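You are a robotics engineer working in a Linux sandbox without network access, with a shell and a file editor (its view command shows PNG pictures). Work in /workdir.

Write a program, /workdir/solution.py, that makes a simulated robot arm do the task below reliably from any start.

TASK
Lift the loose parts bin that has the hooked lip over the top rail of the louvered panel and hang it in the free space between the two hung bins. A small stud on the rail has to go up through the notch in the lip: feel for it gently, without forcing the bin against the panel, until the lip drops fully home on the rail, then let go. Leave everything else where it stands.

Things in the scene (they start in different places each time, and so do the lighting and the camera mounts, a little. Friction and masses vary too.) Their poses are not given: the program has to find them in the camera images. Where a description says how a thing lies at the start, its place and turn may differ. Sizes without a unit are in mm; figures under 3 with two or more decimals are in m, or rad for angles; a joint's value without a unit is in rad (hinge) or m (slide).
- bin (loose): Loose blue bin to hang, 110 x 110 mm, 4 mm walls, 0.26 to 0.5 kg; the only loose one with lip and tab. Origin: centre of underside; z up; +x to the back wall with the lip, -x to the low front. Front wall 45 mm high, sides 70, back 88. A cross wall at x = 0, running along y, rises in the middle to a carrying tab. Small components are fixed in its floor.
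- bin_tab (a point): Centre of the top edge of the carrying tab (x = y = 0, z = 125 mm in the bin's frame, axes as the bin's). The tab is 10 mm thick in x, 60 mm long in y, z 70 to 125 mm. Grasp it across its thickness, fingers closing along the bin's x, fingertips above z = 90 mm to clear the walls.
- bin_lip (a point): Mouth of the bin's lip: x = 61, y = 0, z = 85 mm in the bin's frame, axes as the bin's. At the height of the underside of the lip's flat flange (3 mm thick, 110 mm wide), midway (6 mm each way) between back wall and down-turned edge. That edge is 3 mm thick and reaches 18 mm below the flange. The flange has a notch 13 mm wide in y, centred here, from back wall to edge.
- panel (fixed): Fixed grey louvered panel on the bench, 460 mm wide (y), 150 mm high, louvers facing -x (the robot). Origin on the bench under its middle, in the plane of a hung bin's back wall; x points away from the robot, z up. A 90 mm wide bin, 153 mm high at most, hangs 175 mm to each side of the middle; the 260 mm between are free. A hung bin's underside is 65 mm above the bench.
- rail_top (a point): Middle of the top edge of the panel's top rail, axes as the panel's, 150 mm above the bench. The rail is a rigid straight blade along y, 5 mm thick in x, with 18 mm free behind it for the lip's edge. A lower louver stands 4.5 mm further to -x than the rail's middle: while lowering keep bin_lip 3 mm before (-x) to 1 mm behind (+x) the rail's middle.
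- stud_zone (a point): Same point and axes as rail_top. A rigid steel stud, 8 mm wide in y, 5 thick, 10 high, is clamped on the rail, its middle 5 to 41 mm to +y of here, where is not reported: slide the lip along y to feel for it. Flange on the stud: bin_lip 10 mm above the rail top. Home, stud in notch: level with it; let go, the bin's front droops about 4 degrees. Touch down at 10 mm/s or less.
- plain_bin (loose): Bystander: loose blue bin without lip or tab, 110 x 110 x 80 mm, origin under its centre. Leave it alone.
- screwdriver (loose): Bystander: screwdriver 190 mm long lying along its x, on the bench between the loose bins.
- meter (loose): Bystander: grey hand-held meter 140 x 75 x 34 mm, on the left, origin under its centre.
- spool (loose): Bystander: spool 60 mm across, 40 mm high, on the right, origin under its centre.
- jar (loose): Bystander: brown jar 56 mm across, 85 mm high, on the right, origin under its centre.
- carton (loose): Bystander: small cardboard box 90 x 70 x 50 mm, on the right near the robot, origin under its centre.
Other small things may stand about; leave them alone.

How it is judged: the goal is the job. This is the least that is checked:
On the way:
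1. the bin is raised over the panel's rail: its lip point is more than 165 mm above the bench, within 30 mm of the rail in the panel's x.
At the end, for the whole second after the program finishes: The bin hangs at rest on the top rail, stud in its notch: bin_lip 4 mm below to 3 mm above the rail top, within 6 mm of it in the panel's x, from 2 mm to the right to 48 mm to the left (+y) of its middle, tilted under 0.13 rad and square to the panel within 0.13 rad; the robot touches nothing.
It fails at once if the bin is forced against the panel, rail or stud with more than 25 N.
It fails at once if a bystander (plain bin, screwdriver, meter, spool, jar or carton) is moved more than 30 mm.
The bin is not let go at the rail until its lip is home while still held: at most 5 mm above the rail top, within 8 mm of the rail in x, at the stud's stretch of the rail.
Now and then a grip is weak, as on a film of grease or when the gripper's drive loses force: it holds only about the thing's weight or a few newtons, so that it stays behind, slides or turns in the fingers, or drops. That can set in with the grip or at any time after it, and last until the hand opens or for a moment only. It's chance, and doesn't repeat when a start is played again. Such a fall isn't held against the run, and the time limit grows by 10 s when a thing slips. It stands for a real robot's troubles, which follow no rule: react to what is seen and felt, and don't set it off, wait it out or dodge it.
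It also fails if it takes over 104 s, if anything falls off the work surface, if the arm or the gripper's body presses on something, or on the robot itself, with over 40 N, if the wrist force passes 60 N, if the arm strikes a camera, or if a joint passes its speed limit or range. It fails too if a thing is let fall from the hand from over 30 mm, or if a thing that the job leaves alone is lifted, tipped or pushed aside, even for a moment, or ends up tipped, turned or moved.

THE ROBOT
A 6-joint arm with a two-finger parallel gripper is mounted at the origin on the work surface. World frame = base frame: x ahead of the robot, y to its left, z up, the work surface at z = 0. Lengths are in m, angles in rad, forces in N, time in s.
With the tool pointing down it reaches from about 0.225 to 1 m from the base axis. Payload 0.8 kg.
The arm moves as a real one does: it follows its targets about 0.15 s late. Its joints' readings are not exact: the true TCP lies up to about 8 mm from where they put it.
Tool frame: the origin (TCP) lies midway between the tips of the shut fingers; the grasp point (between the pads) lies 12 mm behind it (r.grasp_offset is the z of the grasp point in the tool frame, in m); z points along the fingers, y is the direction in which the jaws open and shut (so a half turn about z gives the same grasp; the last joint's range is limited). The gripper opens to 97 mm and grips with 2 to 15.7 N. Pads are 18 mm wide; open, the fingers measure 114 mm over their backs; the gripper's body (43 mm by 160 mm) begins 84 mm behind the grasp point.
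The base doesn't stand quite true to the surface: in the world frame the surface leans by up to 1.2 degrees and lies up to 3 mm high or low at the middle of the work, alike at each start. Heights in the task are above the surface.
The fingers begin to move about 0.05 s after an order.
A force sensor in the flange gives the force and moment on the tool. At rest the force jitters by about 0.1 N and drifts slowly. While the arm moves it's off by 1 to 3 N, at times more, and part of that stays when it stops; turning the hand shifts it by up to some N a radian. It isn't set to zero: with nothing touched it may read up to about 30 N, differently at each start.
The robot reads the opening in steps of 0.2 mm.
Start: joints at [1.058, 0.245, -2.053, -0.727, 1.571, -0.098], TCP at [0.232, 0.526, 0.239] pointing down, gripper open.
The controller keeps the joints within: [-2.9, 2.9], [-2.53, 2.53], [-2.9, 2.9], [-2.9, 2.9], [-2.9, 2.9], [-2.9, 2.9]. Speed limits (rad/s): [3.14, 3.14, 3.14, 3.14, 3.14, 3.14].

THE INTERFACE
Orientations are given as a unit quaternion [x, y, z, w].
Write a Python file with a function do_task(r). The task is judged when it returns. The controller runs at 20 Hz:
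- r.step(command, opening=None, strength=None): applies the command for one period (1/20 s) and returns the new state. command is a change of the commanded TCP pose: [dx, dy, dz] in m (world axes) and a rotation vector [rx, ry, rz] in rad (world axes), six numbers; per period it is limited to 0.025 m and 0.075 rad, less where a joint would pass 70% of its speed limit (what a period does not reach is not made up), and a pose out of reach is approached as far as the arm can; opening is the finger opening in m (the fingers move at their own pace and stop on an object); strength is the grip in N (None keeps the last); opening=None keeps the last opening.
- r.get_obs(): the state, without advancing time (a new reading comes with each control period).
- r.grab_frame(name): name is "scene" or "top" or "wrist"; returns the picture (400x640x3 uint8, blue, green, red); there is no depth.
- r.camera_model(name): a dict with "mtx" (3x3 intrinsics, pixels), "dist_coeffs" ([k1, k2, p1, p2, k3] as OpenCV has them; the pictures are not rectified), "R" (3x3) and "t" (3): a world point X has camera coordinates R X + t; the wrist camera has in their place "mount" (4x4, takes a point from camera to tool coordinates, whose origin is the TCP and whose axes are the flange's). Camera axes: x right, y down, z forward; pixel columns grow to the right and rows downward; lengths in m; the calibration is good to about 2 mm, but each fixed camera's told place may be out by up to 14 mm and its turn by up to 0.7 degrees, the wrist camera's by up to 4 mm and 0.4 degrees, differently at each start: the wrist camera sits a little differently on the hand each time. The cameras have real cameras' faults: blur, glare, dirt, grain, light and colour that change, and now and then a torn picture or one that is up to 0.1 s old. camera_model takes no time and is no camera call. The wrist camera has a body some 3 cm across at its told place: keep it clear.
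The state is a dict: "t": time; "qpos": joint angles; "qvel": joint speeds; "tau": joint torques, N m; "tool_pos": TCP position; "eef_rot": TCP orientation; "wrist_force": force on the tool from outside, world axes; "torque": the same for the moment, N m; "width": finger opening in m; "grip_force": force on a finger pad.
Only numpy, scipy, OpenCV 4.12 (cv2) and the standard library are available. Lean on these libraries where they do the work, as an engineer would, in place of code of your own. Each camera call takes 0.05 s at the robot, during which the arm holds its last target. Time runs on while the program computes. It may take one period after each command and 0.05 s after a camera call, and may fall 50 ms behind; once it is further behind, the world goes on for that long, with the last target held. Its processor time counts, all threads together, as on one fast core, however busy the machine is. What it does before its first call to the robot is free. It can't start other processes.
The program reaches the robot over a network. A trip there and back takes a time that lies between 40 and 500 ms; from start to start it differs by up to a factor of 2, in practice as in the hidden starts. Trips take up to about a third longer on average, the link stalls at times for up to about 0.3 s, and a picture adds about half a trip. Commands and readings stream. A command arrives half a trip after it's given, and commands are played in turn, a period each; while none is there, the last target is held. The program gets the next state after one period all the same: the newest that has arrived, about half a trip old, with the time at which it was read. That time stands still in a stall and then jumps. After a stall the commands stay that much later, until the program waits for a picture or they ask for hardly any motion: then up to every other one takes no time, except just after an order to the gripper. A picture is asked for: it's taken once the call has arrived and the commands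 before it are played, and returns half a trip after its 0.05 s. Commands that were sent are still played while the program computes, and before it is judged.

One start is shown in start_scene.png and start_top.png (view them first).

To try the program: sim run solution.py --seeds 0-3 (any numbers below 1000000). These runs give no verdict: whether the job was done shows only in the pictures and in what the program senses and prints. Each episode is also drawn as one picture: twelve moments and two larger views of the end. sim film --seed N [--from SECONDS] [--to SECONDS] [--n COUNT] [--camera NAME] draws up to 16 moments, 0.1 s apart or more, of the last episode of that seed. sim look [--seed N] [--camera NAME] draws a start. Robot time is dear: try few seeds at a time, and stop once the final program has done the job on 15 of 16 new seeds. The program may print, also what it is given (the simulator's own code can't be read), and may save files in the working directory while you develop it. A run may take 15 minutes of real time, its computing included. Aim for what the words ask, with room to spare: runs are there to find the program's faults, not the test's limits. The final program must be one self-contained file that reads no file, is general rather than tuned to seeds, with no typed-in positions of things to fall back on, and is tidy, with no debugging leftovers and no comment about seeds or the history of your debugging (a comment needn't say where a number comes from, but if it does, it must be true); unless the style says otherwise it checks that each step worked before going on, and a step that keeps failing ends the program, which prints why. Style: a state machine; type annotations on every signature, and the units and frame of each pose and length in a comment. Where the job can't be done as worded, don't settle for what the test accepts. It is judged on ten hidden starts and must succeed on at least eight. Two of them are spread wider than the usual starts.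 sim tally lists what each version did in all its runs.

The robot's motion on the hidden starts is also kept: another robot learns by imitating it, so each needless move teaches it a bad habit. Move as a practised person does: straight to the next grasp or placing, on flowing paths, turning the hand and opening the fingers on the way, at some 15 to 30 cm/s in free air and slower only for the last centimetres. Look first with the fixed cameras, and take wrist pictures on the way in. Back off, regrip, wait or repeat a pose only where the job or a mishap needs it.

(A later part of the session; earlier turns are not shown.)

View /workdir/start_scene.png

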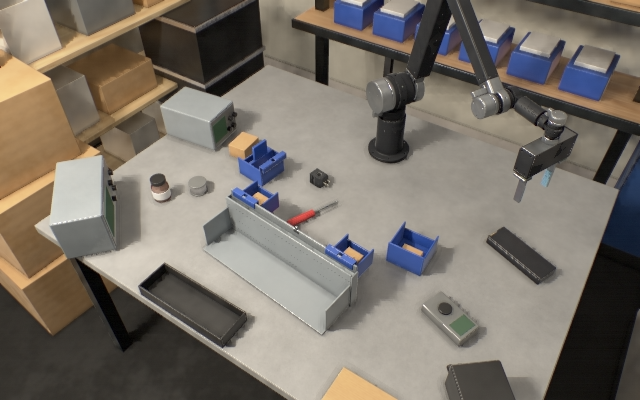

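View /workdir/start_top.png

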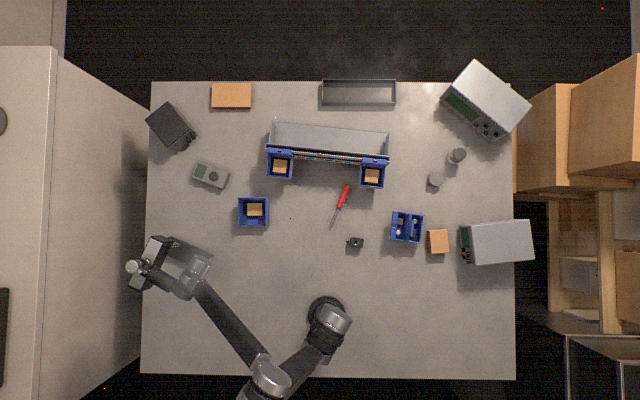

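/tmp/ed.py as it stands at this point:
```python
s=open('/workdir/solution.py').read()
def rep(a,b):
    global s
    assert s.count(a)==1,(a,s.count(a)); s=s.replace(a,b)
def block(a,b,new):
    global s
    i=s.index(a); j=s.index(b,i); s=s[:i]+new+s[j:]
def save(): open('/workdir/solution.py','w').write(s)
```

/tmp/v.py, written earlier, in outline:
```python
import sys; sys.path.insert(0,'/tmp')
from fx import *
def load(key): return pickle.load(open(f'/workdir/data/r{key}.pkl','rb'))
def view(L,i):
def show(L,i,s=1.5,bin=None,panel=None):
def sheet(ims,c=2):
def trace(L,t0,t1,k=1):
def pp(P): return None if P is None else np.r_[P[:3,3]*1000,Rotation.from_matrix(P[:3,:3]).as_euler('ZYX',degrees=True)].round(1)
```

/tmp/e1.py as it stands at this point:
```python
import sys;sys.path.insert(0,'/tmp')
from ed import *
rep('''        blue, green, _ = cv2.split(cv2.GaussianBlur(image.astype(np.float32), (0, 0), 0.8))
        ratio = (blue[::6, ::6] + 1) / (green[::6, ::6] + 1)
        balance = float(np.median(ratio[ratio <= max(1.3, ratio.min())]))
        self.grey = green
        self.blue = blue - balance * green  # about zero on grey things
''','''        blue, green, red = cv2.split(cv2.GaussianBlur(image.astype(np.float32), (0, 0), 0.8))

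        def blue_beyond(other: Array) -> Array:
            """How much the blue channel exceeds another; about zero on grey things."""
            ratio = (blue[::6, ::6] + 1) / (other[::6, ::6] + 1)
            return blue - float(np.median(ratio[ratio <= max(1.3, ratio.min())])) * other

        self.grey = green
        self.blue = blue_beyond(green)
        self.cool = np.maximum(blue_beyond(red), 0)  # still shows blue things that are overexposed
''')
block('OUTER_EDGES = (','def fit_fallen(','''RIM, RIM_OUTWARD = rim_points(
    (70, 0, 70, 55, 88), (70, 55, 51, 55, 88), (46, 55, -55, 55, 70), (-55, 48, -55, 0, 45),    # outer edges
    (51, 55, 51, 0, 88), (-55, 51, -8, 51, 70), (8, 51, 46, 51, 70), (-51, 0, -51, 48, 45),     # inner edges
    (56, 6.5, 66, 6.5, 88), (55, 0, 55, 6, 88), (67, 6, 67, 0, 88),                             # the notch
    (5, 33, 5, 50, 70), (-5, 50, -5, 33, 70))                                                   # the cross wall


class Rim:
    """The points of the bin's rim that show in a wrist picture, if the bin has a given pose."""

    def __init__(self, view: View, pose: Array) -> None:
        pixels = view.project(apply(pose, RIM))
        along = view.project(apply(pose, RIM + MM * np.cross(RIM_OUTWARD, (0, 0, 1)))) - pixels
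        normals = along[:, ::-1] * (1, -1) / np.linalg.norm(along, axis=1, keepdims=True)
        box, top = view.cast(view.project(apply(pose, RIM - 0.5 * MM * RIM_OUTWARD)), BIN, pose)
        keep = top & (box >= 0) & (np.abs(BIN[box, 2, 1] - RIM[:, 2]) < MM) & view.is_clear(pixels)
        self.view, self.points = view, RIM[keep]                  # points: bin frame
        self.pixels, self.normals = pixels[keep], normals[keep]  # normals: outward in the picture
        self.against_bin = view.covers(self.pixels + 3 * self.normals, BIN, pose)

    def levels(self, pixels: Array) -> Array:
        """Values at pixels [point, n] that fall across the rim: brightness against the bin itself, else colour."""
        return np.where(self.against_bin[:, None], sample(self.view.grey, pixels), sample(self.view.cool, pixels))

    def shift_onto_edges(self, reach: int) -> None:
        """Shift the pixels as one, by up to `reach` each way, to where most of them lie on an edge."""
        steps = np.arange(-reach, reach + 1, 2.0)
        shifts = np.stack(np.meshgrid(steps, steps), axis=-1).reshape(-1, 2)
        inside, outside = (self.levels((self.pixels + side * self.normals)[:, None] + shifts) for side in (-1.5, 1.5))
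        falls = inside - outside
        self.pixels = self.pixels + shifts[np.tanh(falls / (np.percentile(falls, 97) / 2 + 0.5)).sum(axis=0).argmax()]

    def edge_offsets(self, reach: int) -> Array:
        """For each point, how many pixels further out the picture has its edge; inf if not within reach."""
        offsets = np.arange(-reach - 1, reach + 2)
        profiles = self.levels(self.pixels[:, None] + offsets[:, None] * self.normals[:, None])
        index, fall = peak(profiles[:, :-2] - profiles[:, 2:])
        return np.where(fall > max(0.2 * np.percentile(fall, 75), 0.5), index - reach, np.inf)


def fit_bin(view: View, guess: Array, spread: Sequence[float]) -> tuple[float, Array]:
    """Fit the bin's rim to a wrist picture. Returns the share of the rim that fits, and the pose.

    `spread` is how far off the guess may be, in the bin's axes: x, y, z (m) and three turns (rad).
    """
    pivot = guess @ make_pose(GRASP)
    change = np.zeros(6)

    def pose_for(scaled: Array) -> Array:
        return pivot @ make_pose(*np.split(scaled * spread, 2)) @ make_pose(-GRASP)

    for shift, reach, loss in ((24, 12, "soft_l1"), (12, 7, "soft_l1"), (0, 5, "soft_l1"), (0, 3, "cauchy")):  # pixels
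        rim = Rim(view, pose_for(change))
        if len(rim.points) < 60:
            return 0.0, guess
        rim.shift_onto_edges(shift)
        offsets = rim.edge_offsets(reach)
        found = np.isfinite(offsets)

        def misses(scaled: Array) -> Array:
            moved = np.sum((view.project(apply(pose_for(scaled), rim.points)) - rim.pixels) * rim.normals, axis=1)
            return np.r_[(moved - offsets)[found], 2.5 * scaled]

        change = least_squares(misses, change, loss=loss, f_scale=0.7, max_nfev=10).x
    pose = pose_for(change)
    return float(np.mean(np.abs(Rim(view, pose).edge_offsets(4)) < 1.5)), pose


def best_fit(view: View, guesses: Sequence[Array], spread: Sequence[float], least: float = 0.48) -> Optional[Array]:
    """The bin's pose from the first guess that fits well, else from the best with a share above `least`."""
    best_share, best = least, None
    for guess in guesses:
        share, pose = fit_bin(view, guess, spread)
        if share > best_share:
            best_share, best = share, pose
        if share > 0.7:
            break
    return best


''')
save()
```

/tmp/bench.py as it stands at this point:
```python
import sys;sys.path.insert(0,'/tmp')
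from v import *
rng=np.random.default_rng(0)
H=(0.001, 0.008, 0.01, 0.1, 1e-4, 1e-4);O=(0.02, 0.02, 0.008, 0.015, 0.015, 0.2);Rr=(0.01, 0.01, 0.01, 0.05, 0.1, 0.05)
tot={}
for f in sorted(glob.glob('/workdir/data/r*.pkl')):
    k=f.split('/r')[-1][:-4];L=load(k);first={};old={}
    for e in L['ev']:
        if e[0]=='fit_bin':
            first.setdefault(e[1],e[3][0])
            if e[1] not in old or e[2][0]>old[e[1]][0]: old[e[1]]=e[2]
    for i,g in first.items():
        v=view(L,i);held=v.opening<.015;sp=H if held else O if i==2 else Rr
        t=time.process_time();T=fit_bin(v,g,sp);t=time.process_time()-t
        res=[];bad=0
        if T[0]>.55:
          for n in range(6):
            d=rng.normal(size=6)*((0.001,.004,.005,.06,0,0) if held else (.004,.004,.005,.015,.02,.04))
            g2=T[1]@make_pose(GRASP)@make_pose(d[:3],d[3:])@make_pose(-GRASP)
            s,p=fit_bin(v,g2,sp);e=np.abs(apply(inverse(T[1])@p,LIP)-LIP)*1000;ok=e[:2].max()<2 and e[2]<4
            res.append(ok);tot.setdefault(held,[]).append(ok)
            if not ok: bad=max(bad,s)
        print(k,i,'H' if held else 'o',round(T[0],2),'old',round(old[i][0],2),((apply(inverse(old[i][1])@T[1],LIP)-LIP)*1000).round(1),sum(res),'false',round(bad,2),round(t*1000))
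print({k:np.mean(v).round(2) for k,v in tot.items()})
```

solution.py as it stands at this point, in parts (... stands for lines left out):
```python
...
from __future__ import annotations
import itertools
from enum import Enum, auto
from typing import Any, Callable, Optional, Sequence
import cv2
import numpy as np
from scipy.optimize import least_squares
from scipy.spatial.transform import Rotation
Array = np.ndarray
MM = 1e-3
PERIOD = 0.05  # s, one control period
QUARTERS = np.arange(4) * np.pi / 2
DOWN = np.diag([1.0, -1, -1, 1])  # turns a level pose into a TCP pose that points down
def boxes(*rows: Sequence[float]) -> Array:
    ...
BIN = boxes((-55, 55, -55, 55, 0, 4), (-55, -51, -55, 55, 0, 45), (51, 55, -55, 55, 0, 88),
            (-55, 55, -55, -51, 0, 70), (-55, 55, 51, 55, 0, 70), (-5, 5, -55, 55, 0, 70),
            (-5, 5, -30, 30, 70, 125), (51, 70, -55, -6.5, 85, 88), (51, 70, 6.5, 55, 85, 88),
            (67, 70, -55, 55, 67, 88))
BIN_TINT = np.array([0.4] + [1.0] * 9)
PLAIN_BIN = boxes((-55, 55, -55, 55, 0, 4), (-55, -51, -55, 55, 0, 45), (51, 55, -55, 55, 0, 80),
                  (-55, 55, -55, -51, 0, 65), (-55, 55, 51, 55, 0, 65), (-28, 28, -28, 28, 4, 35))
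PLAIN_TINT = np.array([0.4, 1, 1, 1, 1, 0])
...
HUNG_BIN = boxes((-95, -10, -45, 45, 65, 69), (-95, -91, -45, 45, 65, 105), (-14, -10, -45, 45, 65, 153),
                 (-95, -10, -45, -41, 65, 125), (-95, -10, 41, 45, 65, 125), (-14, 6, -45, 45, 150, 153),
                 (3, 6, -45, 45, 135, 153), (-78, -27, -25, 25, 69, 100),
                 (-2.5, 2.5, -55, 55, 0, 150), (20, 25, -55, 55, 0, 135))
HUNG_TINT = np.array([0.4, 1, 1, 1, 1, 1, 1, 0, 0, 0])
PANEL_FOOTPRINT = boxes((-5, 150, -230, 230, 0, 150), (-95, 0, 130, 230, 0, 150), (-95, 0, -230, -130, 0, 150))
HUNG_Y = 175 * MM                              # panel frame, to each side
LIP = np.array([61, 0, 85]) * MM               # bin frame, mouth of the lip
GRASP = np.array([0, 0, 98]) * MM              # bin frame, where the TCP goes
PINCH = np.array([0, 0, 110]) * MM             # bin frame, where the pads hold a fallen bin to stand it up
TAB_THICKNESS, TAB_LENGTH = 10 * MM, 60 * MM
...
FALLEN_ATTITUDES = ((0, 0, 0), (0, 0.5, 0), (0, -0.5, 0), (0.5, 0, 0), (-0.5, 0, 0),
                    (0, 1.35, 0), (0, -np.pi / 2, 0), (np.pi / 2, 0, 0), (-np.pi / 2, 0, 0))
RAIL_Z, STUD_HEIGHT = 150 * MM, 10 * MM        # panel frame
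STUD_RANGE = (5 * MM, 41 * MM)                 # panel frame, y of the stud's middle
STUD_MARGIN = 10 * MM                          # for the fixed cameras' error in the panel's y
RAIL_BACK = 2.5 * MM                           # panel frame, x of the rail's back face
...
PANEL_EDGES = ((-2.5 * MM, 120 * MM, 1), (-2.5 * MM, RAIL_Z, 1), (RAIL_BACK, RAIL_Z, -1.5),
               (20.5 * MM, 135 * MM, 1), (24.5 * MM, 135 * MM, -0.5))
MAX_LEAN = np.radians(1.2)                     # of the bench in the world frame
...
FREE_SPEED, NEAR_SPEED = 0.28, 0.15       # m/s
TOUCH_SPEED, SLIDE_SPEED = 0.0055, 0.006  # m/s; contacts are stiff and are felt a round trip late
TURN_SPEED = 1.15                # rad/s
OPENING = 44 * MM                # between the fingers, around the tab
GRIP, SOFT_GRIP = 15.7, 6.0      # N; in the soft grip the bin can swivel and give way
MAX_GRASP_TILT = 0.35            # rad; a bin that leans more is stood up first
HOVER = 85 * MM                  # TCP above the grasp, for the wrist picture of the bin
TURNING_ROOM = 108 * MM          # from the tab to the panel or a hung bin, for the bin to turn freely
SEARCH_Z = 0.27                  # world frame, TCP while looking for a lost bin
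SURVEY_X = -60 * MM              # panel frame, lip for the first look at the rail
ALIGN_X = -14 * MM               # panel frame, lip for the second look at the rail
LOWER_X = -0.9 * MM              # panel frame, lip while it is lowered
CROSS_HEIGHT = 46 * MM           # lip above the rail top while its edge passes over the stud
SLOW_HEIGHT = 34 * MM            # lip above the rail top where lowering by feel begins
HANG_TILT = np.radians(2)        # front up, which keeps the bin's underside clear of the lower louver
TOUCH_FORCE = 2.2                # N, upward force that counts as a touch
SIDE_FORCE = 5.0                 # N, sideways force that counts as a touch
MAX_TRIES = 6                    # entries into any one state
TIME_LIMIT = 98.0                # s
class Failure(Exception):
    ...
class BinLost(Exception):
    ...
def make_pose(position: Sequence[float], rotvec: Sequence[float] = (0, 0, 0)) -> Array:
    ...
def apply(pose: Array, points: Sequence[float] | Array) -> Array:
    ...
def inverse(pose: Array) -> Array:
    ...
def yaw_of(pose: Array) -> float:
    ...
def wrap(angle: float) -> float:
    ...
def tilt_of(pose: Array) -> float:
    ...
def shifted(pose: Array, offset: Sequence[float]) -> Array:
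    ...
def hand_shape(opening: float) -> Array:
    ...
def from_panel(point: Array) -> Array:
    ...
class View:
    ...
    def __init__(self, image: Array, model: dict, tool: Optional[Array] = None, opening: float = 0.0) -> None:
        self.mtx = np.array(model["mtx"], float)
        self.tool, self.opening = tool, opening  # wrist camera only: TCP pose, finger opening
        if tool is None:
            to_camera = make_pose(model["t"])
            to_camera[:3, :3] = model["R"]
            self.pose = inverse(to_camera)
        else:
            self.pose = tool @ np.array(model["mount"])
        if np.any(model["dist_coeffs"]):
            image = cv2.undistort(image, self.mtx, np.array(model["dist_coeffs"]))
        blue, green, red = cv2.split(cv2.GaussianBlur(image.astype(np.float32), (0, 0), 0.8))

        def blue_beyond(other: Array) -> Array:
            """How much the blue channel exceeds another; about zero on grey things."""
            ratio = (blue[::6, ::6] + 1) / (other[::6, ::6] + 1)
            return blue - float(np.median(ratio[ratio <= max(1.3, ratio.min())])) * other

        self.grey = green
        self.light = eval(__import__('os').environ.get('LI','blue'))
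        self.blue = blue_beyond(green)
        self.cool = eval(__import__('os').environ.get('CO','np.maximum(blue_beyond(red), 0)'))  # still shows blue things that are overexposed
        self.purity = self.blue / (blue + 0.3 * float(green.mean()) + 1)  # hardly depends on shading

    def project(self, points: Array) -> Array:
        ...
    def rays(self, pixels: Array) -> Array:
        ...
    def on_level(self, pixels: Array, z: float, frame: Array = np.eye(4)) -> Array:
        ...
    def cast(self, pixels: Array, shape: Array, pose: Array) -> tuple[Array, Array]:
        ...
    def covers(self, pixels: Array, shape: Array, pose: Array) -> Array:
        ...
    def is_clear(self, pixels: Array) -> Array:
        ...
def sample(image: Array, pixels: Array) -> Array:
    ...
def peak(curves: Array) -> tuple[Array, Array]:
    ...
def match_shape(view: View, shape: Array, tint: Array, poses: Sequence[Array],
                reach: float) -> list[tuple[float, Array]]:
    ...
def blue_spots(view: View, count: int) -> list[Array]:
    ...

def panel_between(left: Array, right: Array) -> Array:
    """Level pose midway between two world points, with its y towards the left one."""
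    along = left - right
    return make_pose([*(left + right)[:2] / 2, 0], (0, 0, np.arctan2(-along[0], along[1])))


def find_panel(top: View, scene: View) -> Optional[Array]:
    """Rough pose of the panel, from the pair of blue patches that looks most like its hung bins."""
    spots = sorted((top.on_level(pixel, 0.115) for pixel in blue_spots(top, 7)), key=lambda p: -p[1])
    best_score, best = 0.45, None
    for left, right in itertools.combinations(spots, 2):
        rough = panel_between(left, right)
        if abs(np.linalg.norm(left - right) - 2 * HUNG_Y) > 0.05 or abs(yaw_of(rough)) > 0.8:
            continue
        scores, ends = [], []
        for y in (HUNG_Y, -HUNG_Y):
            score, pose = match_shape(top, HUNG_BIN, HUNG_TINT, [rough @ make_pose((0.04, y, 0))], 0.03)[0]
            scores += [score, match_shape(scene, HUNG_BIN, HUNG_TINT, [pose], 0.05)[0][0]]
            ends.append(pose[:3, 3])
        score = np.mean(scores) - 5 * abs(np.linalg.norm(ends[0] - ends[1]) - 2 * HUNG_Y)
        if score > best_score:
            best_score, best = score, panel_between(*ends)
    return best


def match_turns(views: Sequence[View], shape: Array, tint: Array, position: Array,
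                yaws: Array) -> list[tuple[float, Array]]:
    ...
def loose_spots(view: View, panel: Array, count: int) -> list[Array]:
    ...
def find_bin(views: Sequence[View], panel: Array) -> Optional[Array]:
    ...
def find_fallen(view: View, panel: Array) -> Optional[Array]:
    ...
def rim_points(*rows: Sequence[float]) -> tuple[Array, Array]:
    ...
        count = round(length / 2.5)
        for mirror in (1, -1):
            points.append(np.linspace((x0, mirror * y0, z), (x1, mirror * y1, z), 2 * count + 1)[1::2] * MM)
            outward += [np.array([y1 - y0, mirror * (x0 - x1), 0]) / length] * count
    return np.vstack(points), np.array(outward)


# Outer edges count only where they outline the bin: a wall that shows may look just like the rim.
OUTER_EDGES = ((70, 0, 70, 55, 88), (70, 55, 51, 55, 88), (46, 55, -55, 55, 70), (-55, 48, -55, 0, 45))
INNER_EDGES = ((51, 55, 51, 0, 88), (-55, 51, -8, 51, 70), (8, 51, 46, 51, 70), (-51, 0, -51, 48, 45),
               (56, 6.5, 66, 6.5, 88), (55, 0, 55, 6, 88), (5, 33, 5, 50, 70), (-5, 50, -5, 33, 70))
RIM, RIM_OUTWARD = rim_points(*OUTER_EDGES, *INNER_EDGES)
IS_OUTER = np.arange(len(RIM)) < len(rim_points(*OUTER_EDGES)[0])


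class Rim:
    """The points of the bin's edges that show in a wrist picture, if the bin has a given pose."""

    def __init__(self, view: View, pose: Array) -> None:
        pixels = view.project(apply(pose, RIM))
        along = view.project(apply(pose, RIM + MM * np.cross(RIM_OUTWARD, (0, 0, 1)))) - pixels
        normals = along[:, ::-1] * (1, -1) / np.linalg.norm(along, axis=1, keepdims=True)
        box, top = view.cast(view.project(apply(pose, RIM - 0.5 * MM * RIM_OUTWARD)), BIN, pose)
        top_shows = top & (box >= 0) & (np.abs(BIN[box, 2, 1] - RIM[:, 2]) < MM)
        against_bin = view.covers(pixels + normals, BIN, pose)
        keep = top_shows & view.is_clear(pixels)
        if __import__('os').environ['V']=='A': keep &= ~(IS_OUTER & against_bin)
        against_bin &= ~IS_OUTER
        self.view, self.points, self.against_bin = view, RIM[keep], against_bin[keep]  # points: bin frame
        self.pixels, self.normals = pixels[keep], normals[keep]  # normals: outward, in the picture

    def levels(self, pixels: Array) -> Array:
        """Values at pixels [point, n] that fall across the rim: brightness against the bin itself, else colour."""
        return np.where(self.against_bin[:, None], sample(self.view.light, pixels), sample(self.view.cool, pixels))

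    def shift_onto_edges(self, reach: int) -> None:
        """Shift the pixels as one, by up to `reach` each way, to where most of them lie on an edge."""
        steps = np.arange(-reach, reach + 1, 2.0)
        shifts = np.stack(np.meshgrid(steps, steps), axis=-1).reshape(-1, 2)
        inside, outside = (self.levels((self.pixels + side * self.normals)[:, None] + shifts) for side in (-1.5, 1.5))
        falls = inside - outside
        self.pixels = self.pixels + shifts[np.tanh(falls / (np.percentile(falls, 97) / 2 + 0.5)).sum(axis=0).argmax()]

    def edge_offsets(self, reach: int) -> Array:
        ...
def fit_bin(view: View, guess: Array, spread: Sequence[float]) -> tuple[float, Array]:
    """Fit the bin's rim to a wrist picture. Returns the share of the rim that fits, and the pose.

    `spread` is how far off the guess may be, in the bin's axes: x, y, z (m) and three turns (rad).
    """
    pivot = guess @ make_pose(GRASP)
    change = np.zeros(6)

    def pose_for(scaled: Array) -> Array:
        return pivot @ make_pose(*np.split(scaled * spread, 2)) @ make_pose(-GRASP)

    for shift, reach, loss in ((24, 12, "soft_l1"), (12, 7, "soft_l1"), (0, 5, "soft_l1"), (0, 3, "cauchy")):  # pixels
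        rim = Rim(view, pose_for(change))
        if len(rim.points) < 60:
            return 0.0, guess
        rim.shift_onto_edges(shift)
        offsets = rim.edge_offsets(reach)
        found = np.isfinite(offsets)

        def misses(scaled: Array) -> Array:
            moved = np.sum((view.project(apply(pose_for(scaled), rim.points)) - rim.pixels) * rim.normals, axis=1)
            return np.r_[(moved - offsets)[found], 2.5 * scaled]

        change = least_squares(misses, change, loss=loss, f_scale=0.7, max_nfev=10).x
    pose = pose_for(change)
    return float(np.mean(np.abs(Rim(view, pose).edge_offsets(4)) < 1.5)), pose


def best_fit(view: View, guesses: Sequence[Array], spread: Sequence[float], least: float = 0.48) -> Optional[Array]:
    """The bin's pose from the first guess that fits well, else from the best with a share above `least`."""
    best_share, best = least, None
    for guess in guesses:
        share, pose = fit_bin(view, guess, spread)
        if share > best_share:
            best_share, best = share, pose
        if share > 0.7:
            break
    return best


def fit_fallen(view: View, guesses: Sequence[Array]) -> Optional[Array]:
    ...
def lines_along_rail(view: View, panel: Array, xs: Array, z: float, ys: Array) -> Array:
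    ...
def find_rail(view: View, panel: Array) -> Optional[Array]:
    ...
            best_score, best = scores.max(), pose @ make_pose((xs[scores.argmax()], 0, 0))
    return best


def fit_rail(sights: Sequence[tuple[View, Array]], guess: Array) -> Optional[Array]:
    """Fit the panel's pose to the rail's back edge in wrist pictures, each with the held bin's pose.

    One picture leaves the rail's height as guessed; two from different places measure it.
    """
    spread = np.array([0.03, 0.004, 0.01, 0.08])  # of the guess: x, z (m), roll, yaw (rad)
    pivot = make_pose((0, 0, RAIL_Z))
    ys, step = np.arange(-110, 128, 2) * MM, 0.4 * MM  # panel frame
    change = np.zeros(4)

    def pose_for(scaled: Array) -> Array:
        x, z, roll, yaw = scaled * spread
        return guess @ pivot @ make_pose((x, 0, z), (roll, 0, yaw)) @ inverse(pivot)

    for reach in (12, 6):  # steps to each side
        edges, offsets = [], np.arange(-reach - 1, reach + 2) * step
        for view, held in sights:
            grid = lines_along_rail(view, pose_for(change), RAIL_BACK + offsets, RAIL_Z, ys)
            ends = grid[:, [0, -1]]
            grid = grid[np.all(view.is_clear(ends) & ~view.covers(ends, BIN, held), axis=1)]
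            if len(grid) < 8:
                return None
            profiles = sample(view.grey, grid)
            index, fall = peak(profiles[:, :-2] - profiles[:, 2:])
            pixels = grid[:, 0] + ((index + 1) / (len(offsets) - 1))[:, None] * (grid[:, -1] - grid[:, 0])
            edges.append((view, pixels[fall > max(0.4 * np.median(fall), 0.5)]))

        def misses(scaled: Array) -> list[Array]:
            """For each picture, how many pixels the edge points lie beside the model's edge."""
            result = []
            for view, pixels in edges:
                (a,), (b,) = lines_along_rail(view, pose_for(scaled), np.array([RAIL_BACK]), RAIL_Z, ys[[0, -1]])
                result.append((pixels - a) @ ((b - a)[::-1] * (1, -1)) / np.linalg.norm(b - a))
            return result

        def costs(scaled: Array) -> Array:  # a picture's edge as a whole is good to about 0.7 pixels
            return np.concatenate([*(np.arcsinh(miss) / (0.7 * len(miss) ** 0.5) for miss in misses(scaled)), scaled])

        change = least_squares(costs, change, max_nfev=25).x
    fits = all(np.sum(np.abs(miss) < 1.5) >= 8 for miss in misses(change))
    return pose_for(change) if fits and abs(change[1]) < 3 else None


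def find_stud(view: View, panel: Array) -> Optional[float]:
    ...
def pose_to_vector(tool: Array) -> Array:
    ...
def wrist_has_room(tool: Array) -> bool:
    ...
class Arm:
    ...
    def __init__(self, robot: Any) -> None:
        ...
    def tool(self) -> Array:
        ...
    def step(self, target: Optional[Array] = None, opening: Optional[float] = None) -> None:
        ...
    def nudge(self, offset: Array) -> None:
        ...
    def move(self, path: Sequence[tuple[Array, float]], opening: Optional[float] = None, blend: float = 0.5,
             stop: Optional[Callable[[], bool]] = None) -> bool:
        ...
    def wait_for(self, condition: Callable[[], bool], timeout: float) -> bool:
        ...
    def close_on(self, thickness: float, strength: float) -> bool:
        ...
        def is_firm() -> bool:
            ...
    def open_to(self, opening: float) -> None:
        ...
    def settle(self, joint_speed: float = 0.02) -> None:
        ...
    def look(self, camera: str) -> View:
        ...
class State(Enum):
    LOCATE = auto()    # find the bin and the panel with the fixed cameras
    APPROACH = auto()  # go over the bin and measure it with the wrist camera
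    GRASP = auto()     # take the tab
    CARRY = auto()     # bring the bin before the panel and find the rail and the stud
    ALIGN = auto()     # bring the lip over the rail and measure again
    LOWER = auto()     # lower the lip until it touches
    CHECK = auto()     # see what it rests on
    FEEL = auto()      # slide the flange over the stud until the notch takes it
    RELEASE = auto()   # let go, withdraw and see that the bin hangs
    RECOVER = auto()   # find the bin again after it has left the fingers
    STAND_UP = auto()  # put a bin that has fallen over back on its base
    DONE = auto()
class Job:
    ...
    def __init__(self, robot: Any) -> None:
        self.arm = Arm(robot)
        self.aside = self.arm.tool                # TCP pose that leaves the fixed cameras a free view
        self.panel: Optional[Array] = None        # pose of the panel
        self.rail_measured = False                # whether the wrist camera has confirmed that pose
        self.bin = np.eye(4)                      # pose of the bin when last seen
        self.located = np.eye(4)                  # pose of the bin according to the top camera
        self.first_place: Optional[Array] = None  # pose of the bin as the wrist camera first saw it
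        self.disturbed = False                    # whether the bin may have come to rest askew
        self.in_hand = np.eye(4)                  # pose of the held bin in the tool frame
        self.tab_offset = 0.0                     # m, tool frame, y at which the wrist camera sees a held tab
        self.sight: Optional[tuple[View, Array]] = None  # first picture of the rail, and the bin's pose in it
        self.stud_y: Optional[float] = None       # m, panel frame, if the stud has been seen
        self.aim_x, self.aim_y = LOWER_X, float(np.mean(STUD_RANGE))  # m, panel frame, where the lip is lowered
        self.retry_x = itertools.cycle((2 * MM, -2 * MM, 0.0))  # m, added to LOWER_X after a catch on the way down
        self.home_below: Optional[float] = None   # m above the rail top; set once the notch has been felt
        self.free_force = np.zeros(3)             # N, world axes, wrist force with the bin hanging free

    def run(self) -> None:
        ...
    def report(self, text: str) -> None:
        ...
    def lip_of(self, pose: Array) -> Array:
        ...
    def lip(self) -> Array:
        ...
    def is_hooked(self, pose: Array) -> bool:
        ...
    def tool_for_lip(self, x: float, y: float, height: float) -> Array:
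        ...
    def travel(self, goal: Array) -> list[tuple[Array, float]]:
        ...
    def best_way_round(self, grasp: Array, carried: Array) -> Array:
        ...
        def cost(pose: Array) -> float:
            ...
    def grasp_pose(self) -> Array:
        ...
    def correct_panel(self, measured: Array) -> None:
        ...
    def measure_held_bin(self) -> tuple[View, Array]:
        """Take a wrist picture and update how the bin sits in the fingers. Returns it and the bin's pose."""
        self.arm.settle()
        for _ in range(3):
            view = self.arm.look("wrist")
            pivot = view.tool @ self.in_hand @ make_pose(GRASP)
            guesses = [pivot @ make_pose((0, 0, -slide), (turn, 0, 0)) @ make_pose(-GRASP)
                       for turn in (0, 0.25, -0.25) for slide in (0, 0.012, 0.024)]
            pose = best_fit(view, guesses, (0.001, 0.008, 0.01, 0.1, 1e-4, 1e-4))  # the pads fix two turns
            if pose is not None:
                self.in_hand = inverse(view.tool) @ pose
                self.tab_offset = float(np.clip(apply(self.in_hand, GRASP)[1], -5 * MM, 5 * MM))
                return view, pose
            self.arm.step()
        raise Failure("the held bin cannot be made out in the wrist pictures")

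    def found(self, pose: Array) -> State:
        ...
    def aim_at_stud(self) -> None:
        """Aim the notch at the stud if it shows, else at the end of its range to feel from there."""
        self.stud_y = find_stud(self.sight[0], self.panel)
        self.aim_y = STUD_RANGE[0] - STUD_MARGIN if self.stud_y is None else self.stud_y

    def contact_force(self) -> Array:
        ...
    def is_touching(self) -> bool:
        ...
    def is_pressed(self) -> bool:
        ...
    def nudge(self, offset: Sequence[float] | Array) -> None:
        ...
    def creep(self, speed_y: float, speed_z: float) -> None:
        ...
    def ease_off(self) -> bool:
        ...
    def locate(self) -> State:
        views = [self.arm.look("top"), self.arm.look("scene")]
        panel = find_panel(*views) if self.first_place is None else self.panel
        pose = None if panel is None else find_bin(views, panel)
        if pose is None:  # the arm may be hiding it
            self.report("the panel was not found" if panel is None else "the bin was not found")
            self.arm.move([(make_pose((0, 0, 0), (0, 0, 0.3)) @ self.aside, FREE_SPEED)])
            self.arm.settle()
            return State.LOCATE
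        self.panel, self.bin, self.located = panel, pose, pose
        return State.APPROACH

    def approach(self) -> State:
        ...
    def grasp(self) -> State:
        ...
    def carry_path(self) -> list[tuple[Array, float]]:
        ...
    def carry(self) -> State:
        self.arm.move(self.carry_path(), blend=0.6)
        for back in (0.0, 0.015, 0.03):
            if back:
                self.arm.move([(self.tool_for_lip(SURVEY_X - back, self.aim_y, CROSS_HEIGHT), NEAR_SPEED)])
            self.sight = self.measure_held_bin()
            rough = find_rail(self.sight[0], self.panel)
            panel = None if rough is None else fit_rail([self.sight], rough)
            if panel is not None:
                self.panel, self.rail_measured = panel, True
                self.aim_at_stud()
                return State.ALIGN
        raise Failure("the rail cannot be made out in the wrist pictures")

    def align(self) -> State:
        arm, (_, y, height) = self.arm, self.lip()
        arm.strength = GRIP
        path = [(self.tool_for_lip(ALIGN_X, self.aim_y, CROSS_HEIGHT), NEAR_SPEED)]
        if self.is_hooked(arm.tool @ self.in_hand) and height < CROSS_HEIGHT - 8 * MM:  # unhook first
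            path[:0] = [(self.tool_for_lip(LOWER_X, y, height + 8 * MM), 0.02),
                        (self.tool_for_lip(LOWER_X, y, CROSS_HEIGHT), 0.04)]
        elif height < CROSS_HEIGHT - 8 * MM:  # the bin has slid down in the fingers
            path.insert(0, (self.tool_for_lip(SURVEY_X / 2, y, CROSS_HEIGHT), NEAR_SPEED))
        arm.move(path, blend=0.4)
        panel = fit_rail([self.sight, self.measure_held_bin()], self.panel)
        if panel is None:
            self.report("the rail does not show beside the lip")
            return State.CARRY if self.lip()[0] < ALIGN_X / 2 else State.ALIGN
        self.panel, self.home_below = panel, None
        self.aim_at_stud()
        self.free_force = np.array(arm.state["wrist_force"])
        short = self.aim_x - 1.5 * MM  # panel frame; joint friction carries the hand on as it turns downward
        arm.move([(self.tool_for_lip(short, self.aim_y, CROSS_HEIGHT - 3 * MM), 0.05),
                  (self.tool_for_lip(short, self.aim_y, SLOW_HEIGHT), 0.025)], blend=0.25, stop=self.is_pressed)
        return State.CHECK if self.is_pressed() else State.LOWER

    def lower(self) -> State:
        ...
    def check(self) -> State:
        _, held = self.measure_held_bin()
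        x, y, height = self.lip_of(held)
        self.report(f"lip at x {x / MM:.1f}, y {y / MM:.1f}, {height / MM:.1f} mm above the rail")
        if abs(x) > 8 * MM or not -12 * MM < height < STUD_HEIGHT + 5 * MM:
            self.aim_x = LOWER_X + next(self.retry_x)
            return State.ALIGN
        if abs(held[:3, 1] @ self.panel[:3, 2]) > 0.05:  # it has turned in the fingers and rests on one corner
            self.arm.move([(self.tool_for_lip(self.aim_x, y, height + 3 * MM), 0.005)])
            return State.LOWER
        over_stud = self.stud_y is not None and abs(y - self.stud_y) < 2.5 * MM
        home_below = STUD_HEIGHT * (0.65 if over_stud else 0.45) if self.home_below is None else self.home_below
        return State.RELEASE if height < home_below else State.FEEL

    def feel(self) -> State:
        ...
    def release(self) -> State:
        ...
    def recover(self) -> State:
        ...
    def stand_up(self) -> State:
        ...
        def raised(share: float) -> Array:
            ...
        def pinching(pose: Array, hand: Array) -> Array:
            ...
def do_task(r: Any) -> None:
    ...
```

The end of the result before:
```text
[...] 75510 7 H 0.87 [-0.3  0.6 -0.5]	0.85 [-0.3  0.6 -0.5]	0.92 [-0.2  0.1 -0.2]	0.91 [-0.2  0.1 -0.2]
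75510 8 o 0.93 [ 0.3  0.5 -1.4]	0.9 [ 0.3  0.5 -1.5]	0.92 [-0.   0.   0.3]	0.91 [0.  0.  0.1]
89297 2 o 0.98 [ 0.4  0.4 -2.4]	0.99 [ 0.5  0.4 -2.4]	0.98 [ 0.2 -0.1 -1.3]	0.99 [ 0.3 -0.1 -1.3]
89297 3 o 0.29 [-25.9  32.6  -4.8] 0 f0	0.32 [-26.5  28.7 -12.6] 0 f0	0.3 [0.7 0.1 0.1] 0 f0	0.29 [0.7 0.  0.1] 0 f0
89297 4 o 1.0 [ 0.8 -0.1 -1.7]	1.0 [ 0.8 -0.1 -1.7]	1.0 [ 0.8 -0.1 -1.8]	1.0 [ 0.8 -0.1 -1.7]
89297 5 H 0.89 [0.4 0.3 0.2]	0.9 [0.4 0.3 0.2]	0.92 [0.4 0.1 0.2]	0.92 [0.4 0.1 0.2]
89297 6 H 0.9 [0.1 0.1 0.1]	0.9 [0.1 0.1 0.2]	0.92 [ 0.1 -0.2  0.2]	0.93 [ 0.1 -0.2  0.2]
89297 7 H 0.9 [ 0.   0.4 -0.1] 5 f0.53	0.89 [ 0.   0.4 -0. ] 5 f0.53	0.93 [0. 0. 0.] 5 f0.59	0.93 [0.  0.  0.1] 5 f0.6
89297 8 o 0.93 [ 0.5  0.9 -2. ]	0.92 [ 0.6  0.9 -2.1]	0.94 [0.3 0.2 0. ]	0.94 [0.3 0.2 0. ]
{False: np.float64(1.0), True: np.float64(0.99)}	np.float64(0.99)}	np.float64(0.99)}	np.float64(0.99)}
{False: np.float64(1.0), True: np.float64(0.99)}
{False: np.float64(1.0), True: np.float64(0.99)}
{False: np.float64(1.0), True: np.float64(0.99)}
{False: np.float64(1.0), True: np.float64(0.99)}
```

```bash
cd /workdir && cat > /tmp/e4.py <<'EOF'
import sys;sys.path.insert(0,'/tmp')
from ed import *
block("        blue, green, red = cv2","        self.purity",'''        blue, green, _ = cv2.split(cv2.GaussianBlur(image.astype(np.float32), (0, 0), 0.8))
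        ratio = (blue[::6, ::6] + 1) / (green[::6, ::6] + 1)
        balance = float(np.median(ratio[ratio <= max(1.3, ratio.min())]))
        self.grey = green
        self.light = (blue + green) / 2  # brightness of blue things
        self.blue = blue - balance * green  # about zero on grey things
''')
rep("# Outer edges count only where they outline the bin: a wall that shows may look just like the rim.\n","")
block("class Rim:","    def shift_onto",'''class Rim:
    """The points of the bin's rim that show in a wrist picture, if the bin has a given pose."""

    def __init__(self, view: View, pose: Array) -> None:
        pixels = view.project(apply(pose, RIM))
        along = view.project(apply(pose, RIM + MM * np.cross(RIM_OUTWARD, (0, 0, 1)))) - pixels
        normals = along[:, ::-1] * (1, -1) / np.linalg.norm(along, axis=1, keepdims=True)
        box, top = view.cast(view.project(apply(pose, RIM - 0.5 * MM * RIM_OUTWARD)), BIN, pose)
        keep = top & (box >= 0) & (np.abs(BIN[box, 2, 1] - RIM[:, 2]) < MM) & view.is_clear(pixels)
        self.view, self.points = view, RIM[keep]                 # points: bin frame
        self.pixels, self.normals = pixels[keep], normals[keep]  # normals: outward, in the picture
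        against_bin = view.covers(self.pixels + self.normals, BIN, pose)
        self.inside = against_bin & ~IS_OUTER[keep]   # against the bin's darker inside
        self.doubtful = against_bin & IS_OUTER[keep]  # against an outer wall, which may look just like the rim

    def levels(self, pixels: Array) -> Array:
        """Values at pixels [point, n] that fall across the rim: brightness towards the inside, else colour."""
        return np.where(self.inside[:, None], sample(self.view.light, pixels), sample(self.view.blue, pixels))

''')
rep('''    pose = pose_for(change)
    return float(np.mean(np.abs(Rim(view, pose).edge_offsets(4)) < 1.5)), pose
''','''    rim = Rim(view, pose_for(change))
    return float(np.mean(np.abs(rim.edge_offsets(4)[~rim.doubtful]) < 1.5)), pose_for(change)
''')
rep("least: float = 0.48","least: float = 0.6")
rep("pose = best_fit(view, guesses, (0.001, 0.008, 0.01, 0.1, 1e-4, 1e-4))  # the pads fix two turns","pose = best_fit(view, guesses, (0.001, 0.008, 0.01, 0.1, 1e-4, 1e-4), least=0.5)  # the pads fix two turns")
save()
EOF
python3 /tmp/e4.py; python3 /tmp/bench.py | awk '{printf "%s:%s%s=%s ", $1,$2,$3,$4} END{print $0}'
cat > /tmp/tri.py <<'EOF'
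import sys;sys.path.insert(0,'/tmp')
from v import *
import solution,inspect
H=(0.001, 0.008, 0.01, 0.1, 1e-4, 1e-4)
src=inspect.getsource(solution.fit_rail)
def variant(sz):
    d=dict(vars(solution));exec(src.replace('0.03, 0.004,',f'0.03, {sz},'),d);return d['fit_rail']
for f in sorted(glob.glob('/workdir/data/r*.pkl')):
    k=f.split('/r')[-1][:-4];L=load(k);best={}
    for e in L['ev']:
        if e[0]=='fit_bin' and (e[1] not in best or e[2][0]>best[e[1]][0]): best[e[1]]=e[2]
    fr=[e for e in L['ev'] if e[0]=='fit_rail' and e[2] is not None][-2:]
    hs=[i for i in best if L['frames'][i][3]['width']<.015]
    S=[]
    for i in (fr[0][1],fr[1][1],hs[-1]):
        v=view(L,i);S.append((v,fit_bin(v,best[i][1],H)[1]))
    truth=apply(S[2][1],LIP)[2]*1000-150
    z=lambda P:None if P is None else round(apply(P,[0,.02,.15])[2]*1000-150-truth,1)
    P=fr[0][2];print(k,'prior',z(P),'old',z(fr[1][2]),end=' | ')
    for sz in (.004,.015):
        F=variant(sz);P2=F(S[:2],P);P3=F(S,P2 if P2 is not None else P);print('2v',z(P2),'3v',z(P3),'x',None if P3 is None else round(apply(inverse(P3)@S[2][1],LIP)[0]*1000,1),end=' | ')
    print()
EOF
python3 /tmp/tri.py
```

```text
114351:2o=0.87 114351:3H=0.78 114351:4H=0.75 114351:5H=0.89 114351:6o=0.34 114351:7o=0.4 114351:8o=0.44 114351:9o=0.48 114351:10o=0.4 114351:11o=0.46 114351:12o=0.45 120257:2o=0.99 120257:3H=0.91 120257:4H=0.91 120257:5H=0.93 120257:6o=0.95 134328:2o=0.94 134328:3H=0.86 134328:4H=0.7 134328:5H=0.85 134328:6o=0.86 140946:2o=0.74 140946:3H=0.59 140946:4H=0.78 140946:5H=0.66 140946:6o=0.71 160067:2o=0.86 160067:3H=0.87 160067:4H=0.87 160067:5H=0.84 160067:6o=0.91 185532:2o=0.93 185532:3H=0.93 185532:4H=0.93 185532:5H=0.9 185532:6o=0.9 197195:2o=0.94 197195:3H=0.81 197195:4H=0.84 197195:5H=0.75 197195:6o=0.85 200219:2o=0.91 200219:3H=0.95 200219:4H=0.93 200219:5H=0.92 200219:6o=0.9 20026:2o=0.98 20026:3H=0.85 20026:4H=0.91 20026:5H=0.84 20026:6o=0.85 272685:2o=0.91 272685:3H=0.92 272685:4H=0.9 272685:5H=0.66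 272685:6o=0.85 307473:2o=0.89 307473:3H=0.86 307473:4H=0.47 307473:6o=0.95 307473:7H=0.91 307473:8H=0.92 307473:9H=0.89 307473:10o=0.92 349523:2o=0.94 349523:3H=0.81 349523:4H=0.85 349523:5H=0.86 349523:6H=0.87 349523:7o=0.81 41229:2o=0.89 41229:3H=0.88 41229:4H=0.88 41229:5H=0.73 41229:6o=0.91 42735:2o=0.91 42735:3H=0.92 42735:4H=0.91 42735:5H=0.92 42735:6o=0.9 75510:2o=0.96 75510:3o=0.83 75510:4o=0.92 75510:5H=0.88 75510:6H=0.91 75510:7H=0.91 75510:8o=0.89 89297:2o=0.99 89297:3o=0.2 89297:4o=1.0 89297:5H=0.91 89297:6H=0.91 89297:7H=0.91 89297:8o=0.93 {False::np.float64(1.0),True:=np.float64(0.99)} {False: np.float64(1.0), True: np.float64(0.99)}
114351 prior -0.9 old -3.3 | 2v -3.7 3v -7.7 x 1.0 | 2v -19.3 3v -22.1 x -4.6 | 
120257 prior 0.9 old 0.2 | 2v 1.1 3v 1.5 x 1.2 | 2v 1.3 3v 1.7 x 1.3 | 
134328 prior 6.6 old 1.9 | 2v 2.9 3v 1.0 x -1.2 | 2v 0.0 3v -0.8 x -1.9 | 
140946 prior 5.6 old 2.5 | 2v 2.9 3v 1.6 x -0.9 | 2v -0.1 3v 0.2 x -1.6 | 
160067 prior 5.5 old 2.4 | 2v 3.7 3v 1.9 x 0.4 | 2v 2.7 3v 0.7 x -0.1 | 
185532 prior -1.8 old -2.0 | 2v -1.3 3v -1.3 x 0.7 | 2v -1.1 3v -1.3 x 0.7 | 
197195 prior 0.3 old -1.2 | 2v -1.3 3v -1.8 x 0.0 | 2v -2.1 3v -2.0 x -0.1 | 
200219 prior -2.3 old -2.5 | 2v -1.3 3v -1.1 x 0.8 | 2v -0.7 3v -0.8 x 0.9 | 
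20026 prior -2.8 old -2.5 | 2v -1.5 3v -0.9 x 0.7 | 2v -1.2 3v -0.7 x 0.7 | 
272685 prior 6.1 old 5.9 | 2v 6.7 3v 6.9 x 2.3 | 2v 7.2 3v 7.0 x 2.4 | 
307473 prior -0.3 old -0.5 | 2v 0.2 3v 0.2 x 1.2 | 2v 0.5 3v 0.3 x 1.2 | 
349523 prior 2.4 old 0.1 | 2v 0.7 3v -0.6 x 0.4 | 2v -0.6 3v -1.6 x -0.0 | 
41229 prior -2.2 old -0.8 | 2v -0.5 3v 0.0 x 1.4 | 2v 0.4 3v 0.4 x 1.5 | 
42735 prior -1.0 old -2.4 | 2v -1.3 3v -2.2 x -0.1 | 2v -1.5 3v -2.6 x -0.3 | 
75510 prior 3.1 old 0.3 | 2v 1.3 3v -0.1 x -0.3 | 2v 0.0 3v -1.1 x -0.7 | 
89297 prior 1.8 old -0.8 | 2v -0.0 3v -1.4 x -0.3 | 2v -1.1 3v -2.1 x -0.6 |
```

```bash
cd /workdir && cat > /tmp/e5.py <<'EOF'
import sys;sys.path.insert(0,'/tmp')
from ed import *
rep("np.array([0.03, 0.004, 0.01, 0.08])","np.array([0.03, 0.012, 0.01, 0.08])")
rep("One picture leaves the rail's height as guessed; two from different places measure it.","One picture leaves the rail's height about as guessed; several from different places measure it.")
rep("        self.sight: Optional[tuple[View, Array]] = None  # first picture of the rail, and the bin's pose in it\n",
    "        self.sights: list[tuple[View, Array]] = []  # pictures of the rail, each with the held bin's pose\n")
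rep("find_stud(self.sight[0], self.panel)","find_stud(self.sights[0][0], self.panel)")
rep('''            self.sight = self.measure_held_bin()
            rough = find_rail(self.sight[0], self.panel)
            panel = None if rough is None else fit_rail([self.sight], rough)
''','''            self.sights = [self.measure_held_bin()]
            rough = find_rail(self.sights[0][0], self.panel)
            panel = None if rough is None else fit_rail(self.sights, rough)
''')
rep('''        panel = fit_rail([self.sight, self.measure_held_bin()], self.panel)
''','''        sights = [self.sights[0], self.measure_held_bin()]
        panel = fit_rail(sights, self.panel)
''')
rep("        self.panel, self.home_below = panel, None\n","        self.panel, self.sights, self.home_below = panel, sights, None\n")
rep('''        _, held = self.measure_held_bin()
        x, y, height = self.lip_of(held)
''','''        view, held = self.measure_held_bin()
        panel = fit_rail([*self.sights, (view, held)], self.panel)  # a third look confirms the rail's height
        if panel is not None:
            self.panel = panel
        x, y, height = self.lip_of(held)
''')
rep("""        if abs(x) > 8 * MM or not""","""        if abs(x) > 8 * MM or not""")
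save()
EOF
python3 /tmp/e5.py; awk 'length>120{print FILENAME":"NR}' solution.py; grep -n "self.sight\b\|environ\|eval" solution.py
cat > /tmp/rec.py <<'EOF'
import sys;sys.path.insert(0,'/tmp')
from v import *
ims=[]
for name in ('r114351','r89297','r75510','r307473','lean','back','tipped'):
    L=pickle.load(open(f'/workdir/data/{name}.pkl','rb'))
    P=[e[2] for e in L['ev'] if e[0]=='find_panel'][0]
    idx={'r114351':[7,9,12],'r89297':[3],'r75510':[3],'r307473':[5]}.get(name) or [i for i,f in enumerate(L['frames']) if f[0]=='wrist' and f[3]['width']>.03 and i>2][:1]
    for i in idx:
        v=view(L,i);how='upright';r=find_bin([v],P);p=None if r is None else fit_fallen(v,[r])
        if p is None:
            how='fallen';r=find_fallen(v,P);p=None if r is None else fit_fallen(v,[r]) if tilt_of(r)<1 else None
        print(name,i,how,pp(r),pp(p),None if p is None else fit_bin(v,p,(.02,.02,.01,.2,.2,.2))[0])
        q=p if p is not None else r
        L['ev']=[e for e in L['ev'] if e[0]=='find_panel'];ims.append(show(L,i,1,bin=q))
sheet(ims,3)
EOF
python3 /tmp/rec.py
```

View /tmp/a.png

```text
r114351 7 upright [560.1  46.5   0.   -8.    0.    0. ] [560.5  48.   -2.   -6.4   0.    1.3] 0.7702702702702703
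r114351 9 upright [560.3  46.5   0.   -8.    0.    0. ] [561.4  47.9  -0.8  -6.3  -0.3   0.9] 0.7117437722419929
r114351 12 upright [560.1  46.5   0.   -8.    0.    0. ] [561.1  48.   -1.   -6.3  -0.2   1.1] 0.7147887323943662
r89297 3 fallen [349.9 -82.1  53.7  20.   77.3  -0. ] None None
r75510 3 upright [584.3   3.4   0.    7.    0.    0. ] [566.6   4.8  17.9   5.5  27.9   1.5] 0.8225806451612904
r307473 5 upright [581.1  88.5   0.   11.    0.    0. ] [582.5  88.8  -0.9  12.7  -0.9   0.6] 0.9307958477508651
lean 3 fallen [565.5   1.2  26.4   7.   28.6   0. ] [566.9   2.2  20.3   5.9  29.7   1.6] 0.7541666666666667
back 3 fallen [335.9 -56.1  53.7  13.   77.3  -0. ] None None
tipped 3 fallen [ 410.4 -119.9   55.   -27.   -90.     0. ] None None
<sys>:0: UserWarning: Gimbal lock detected. Setting third angle to zero since it is not possible to uniquely determine all angles.
```

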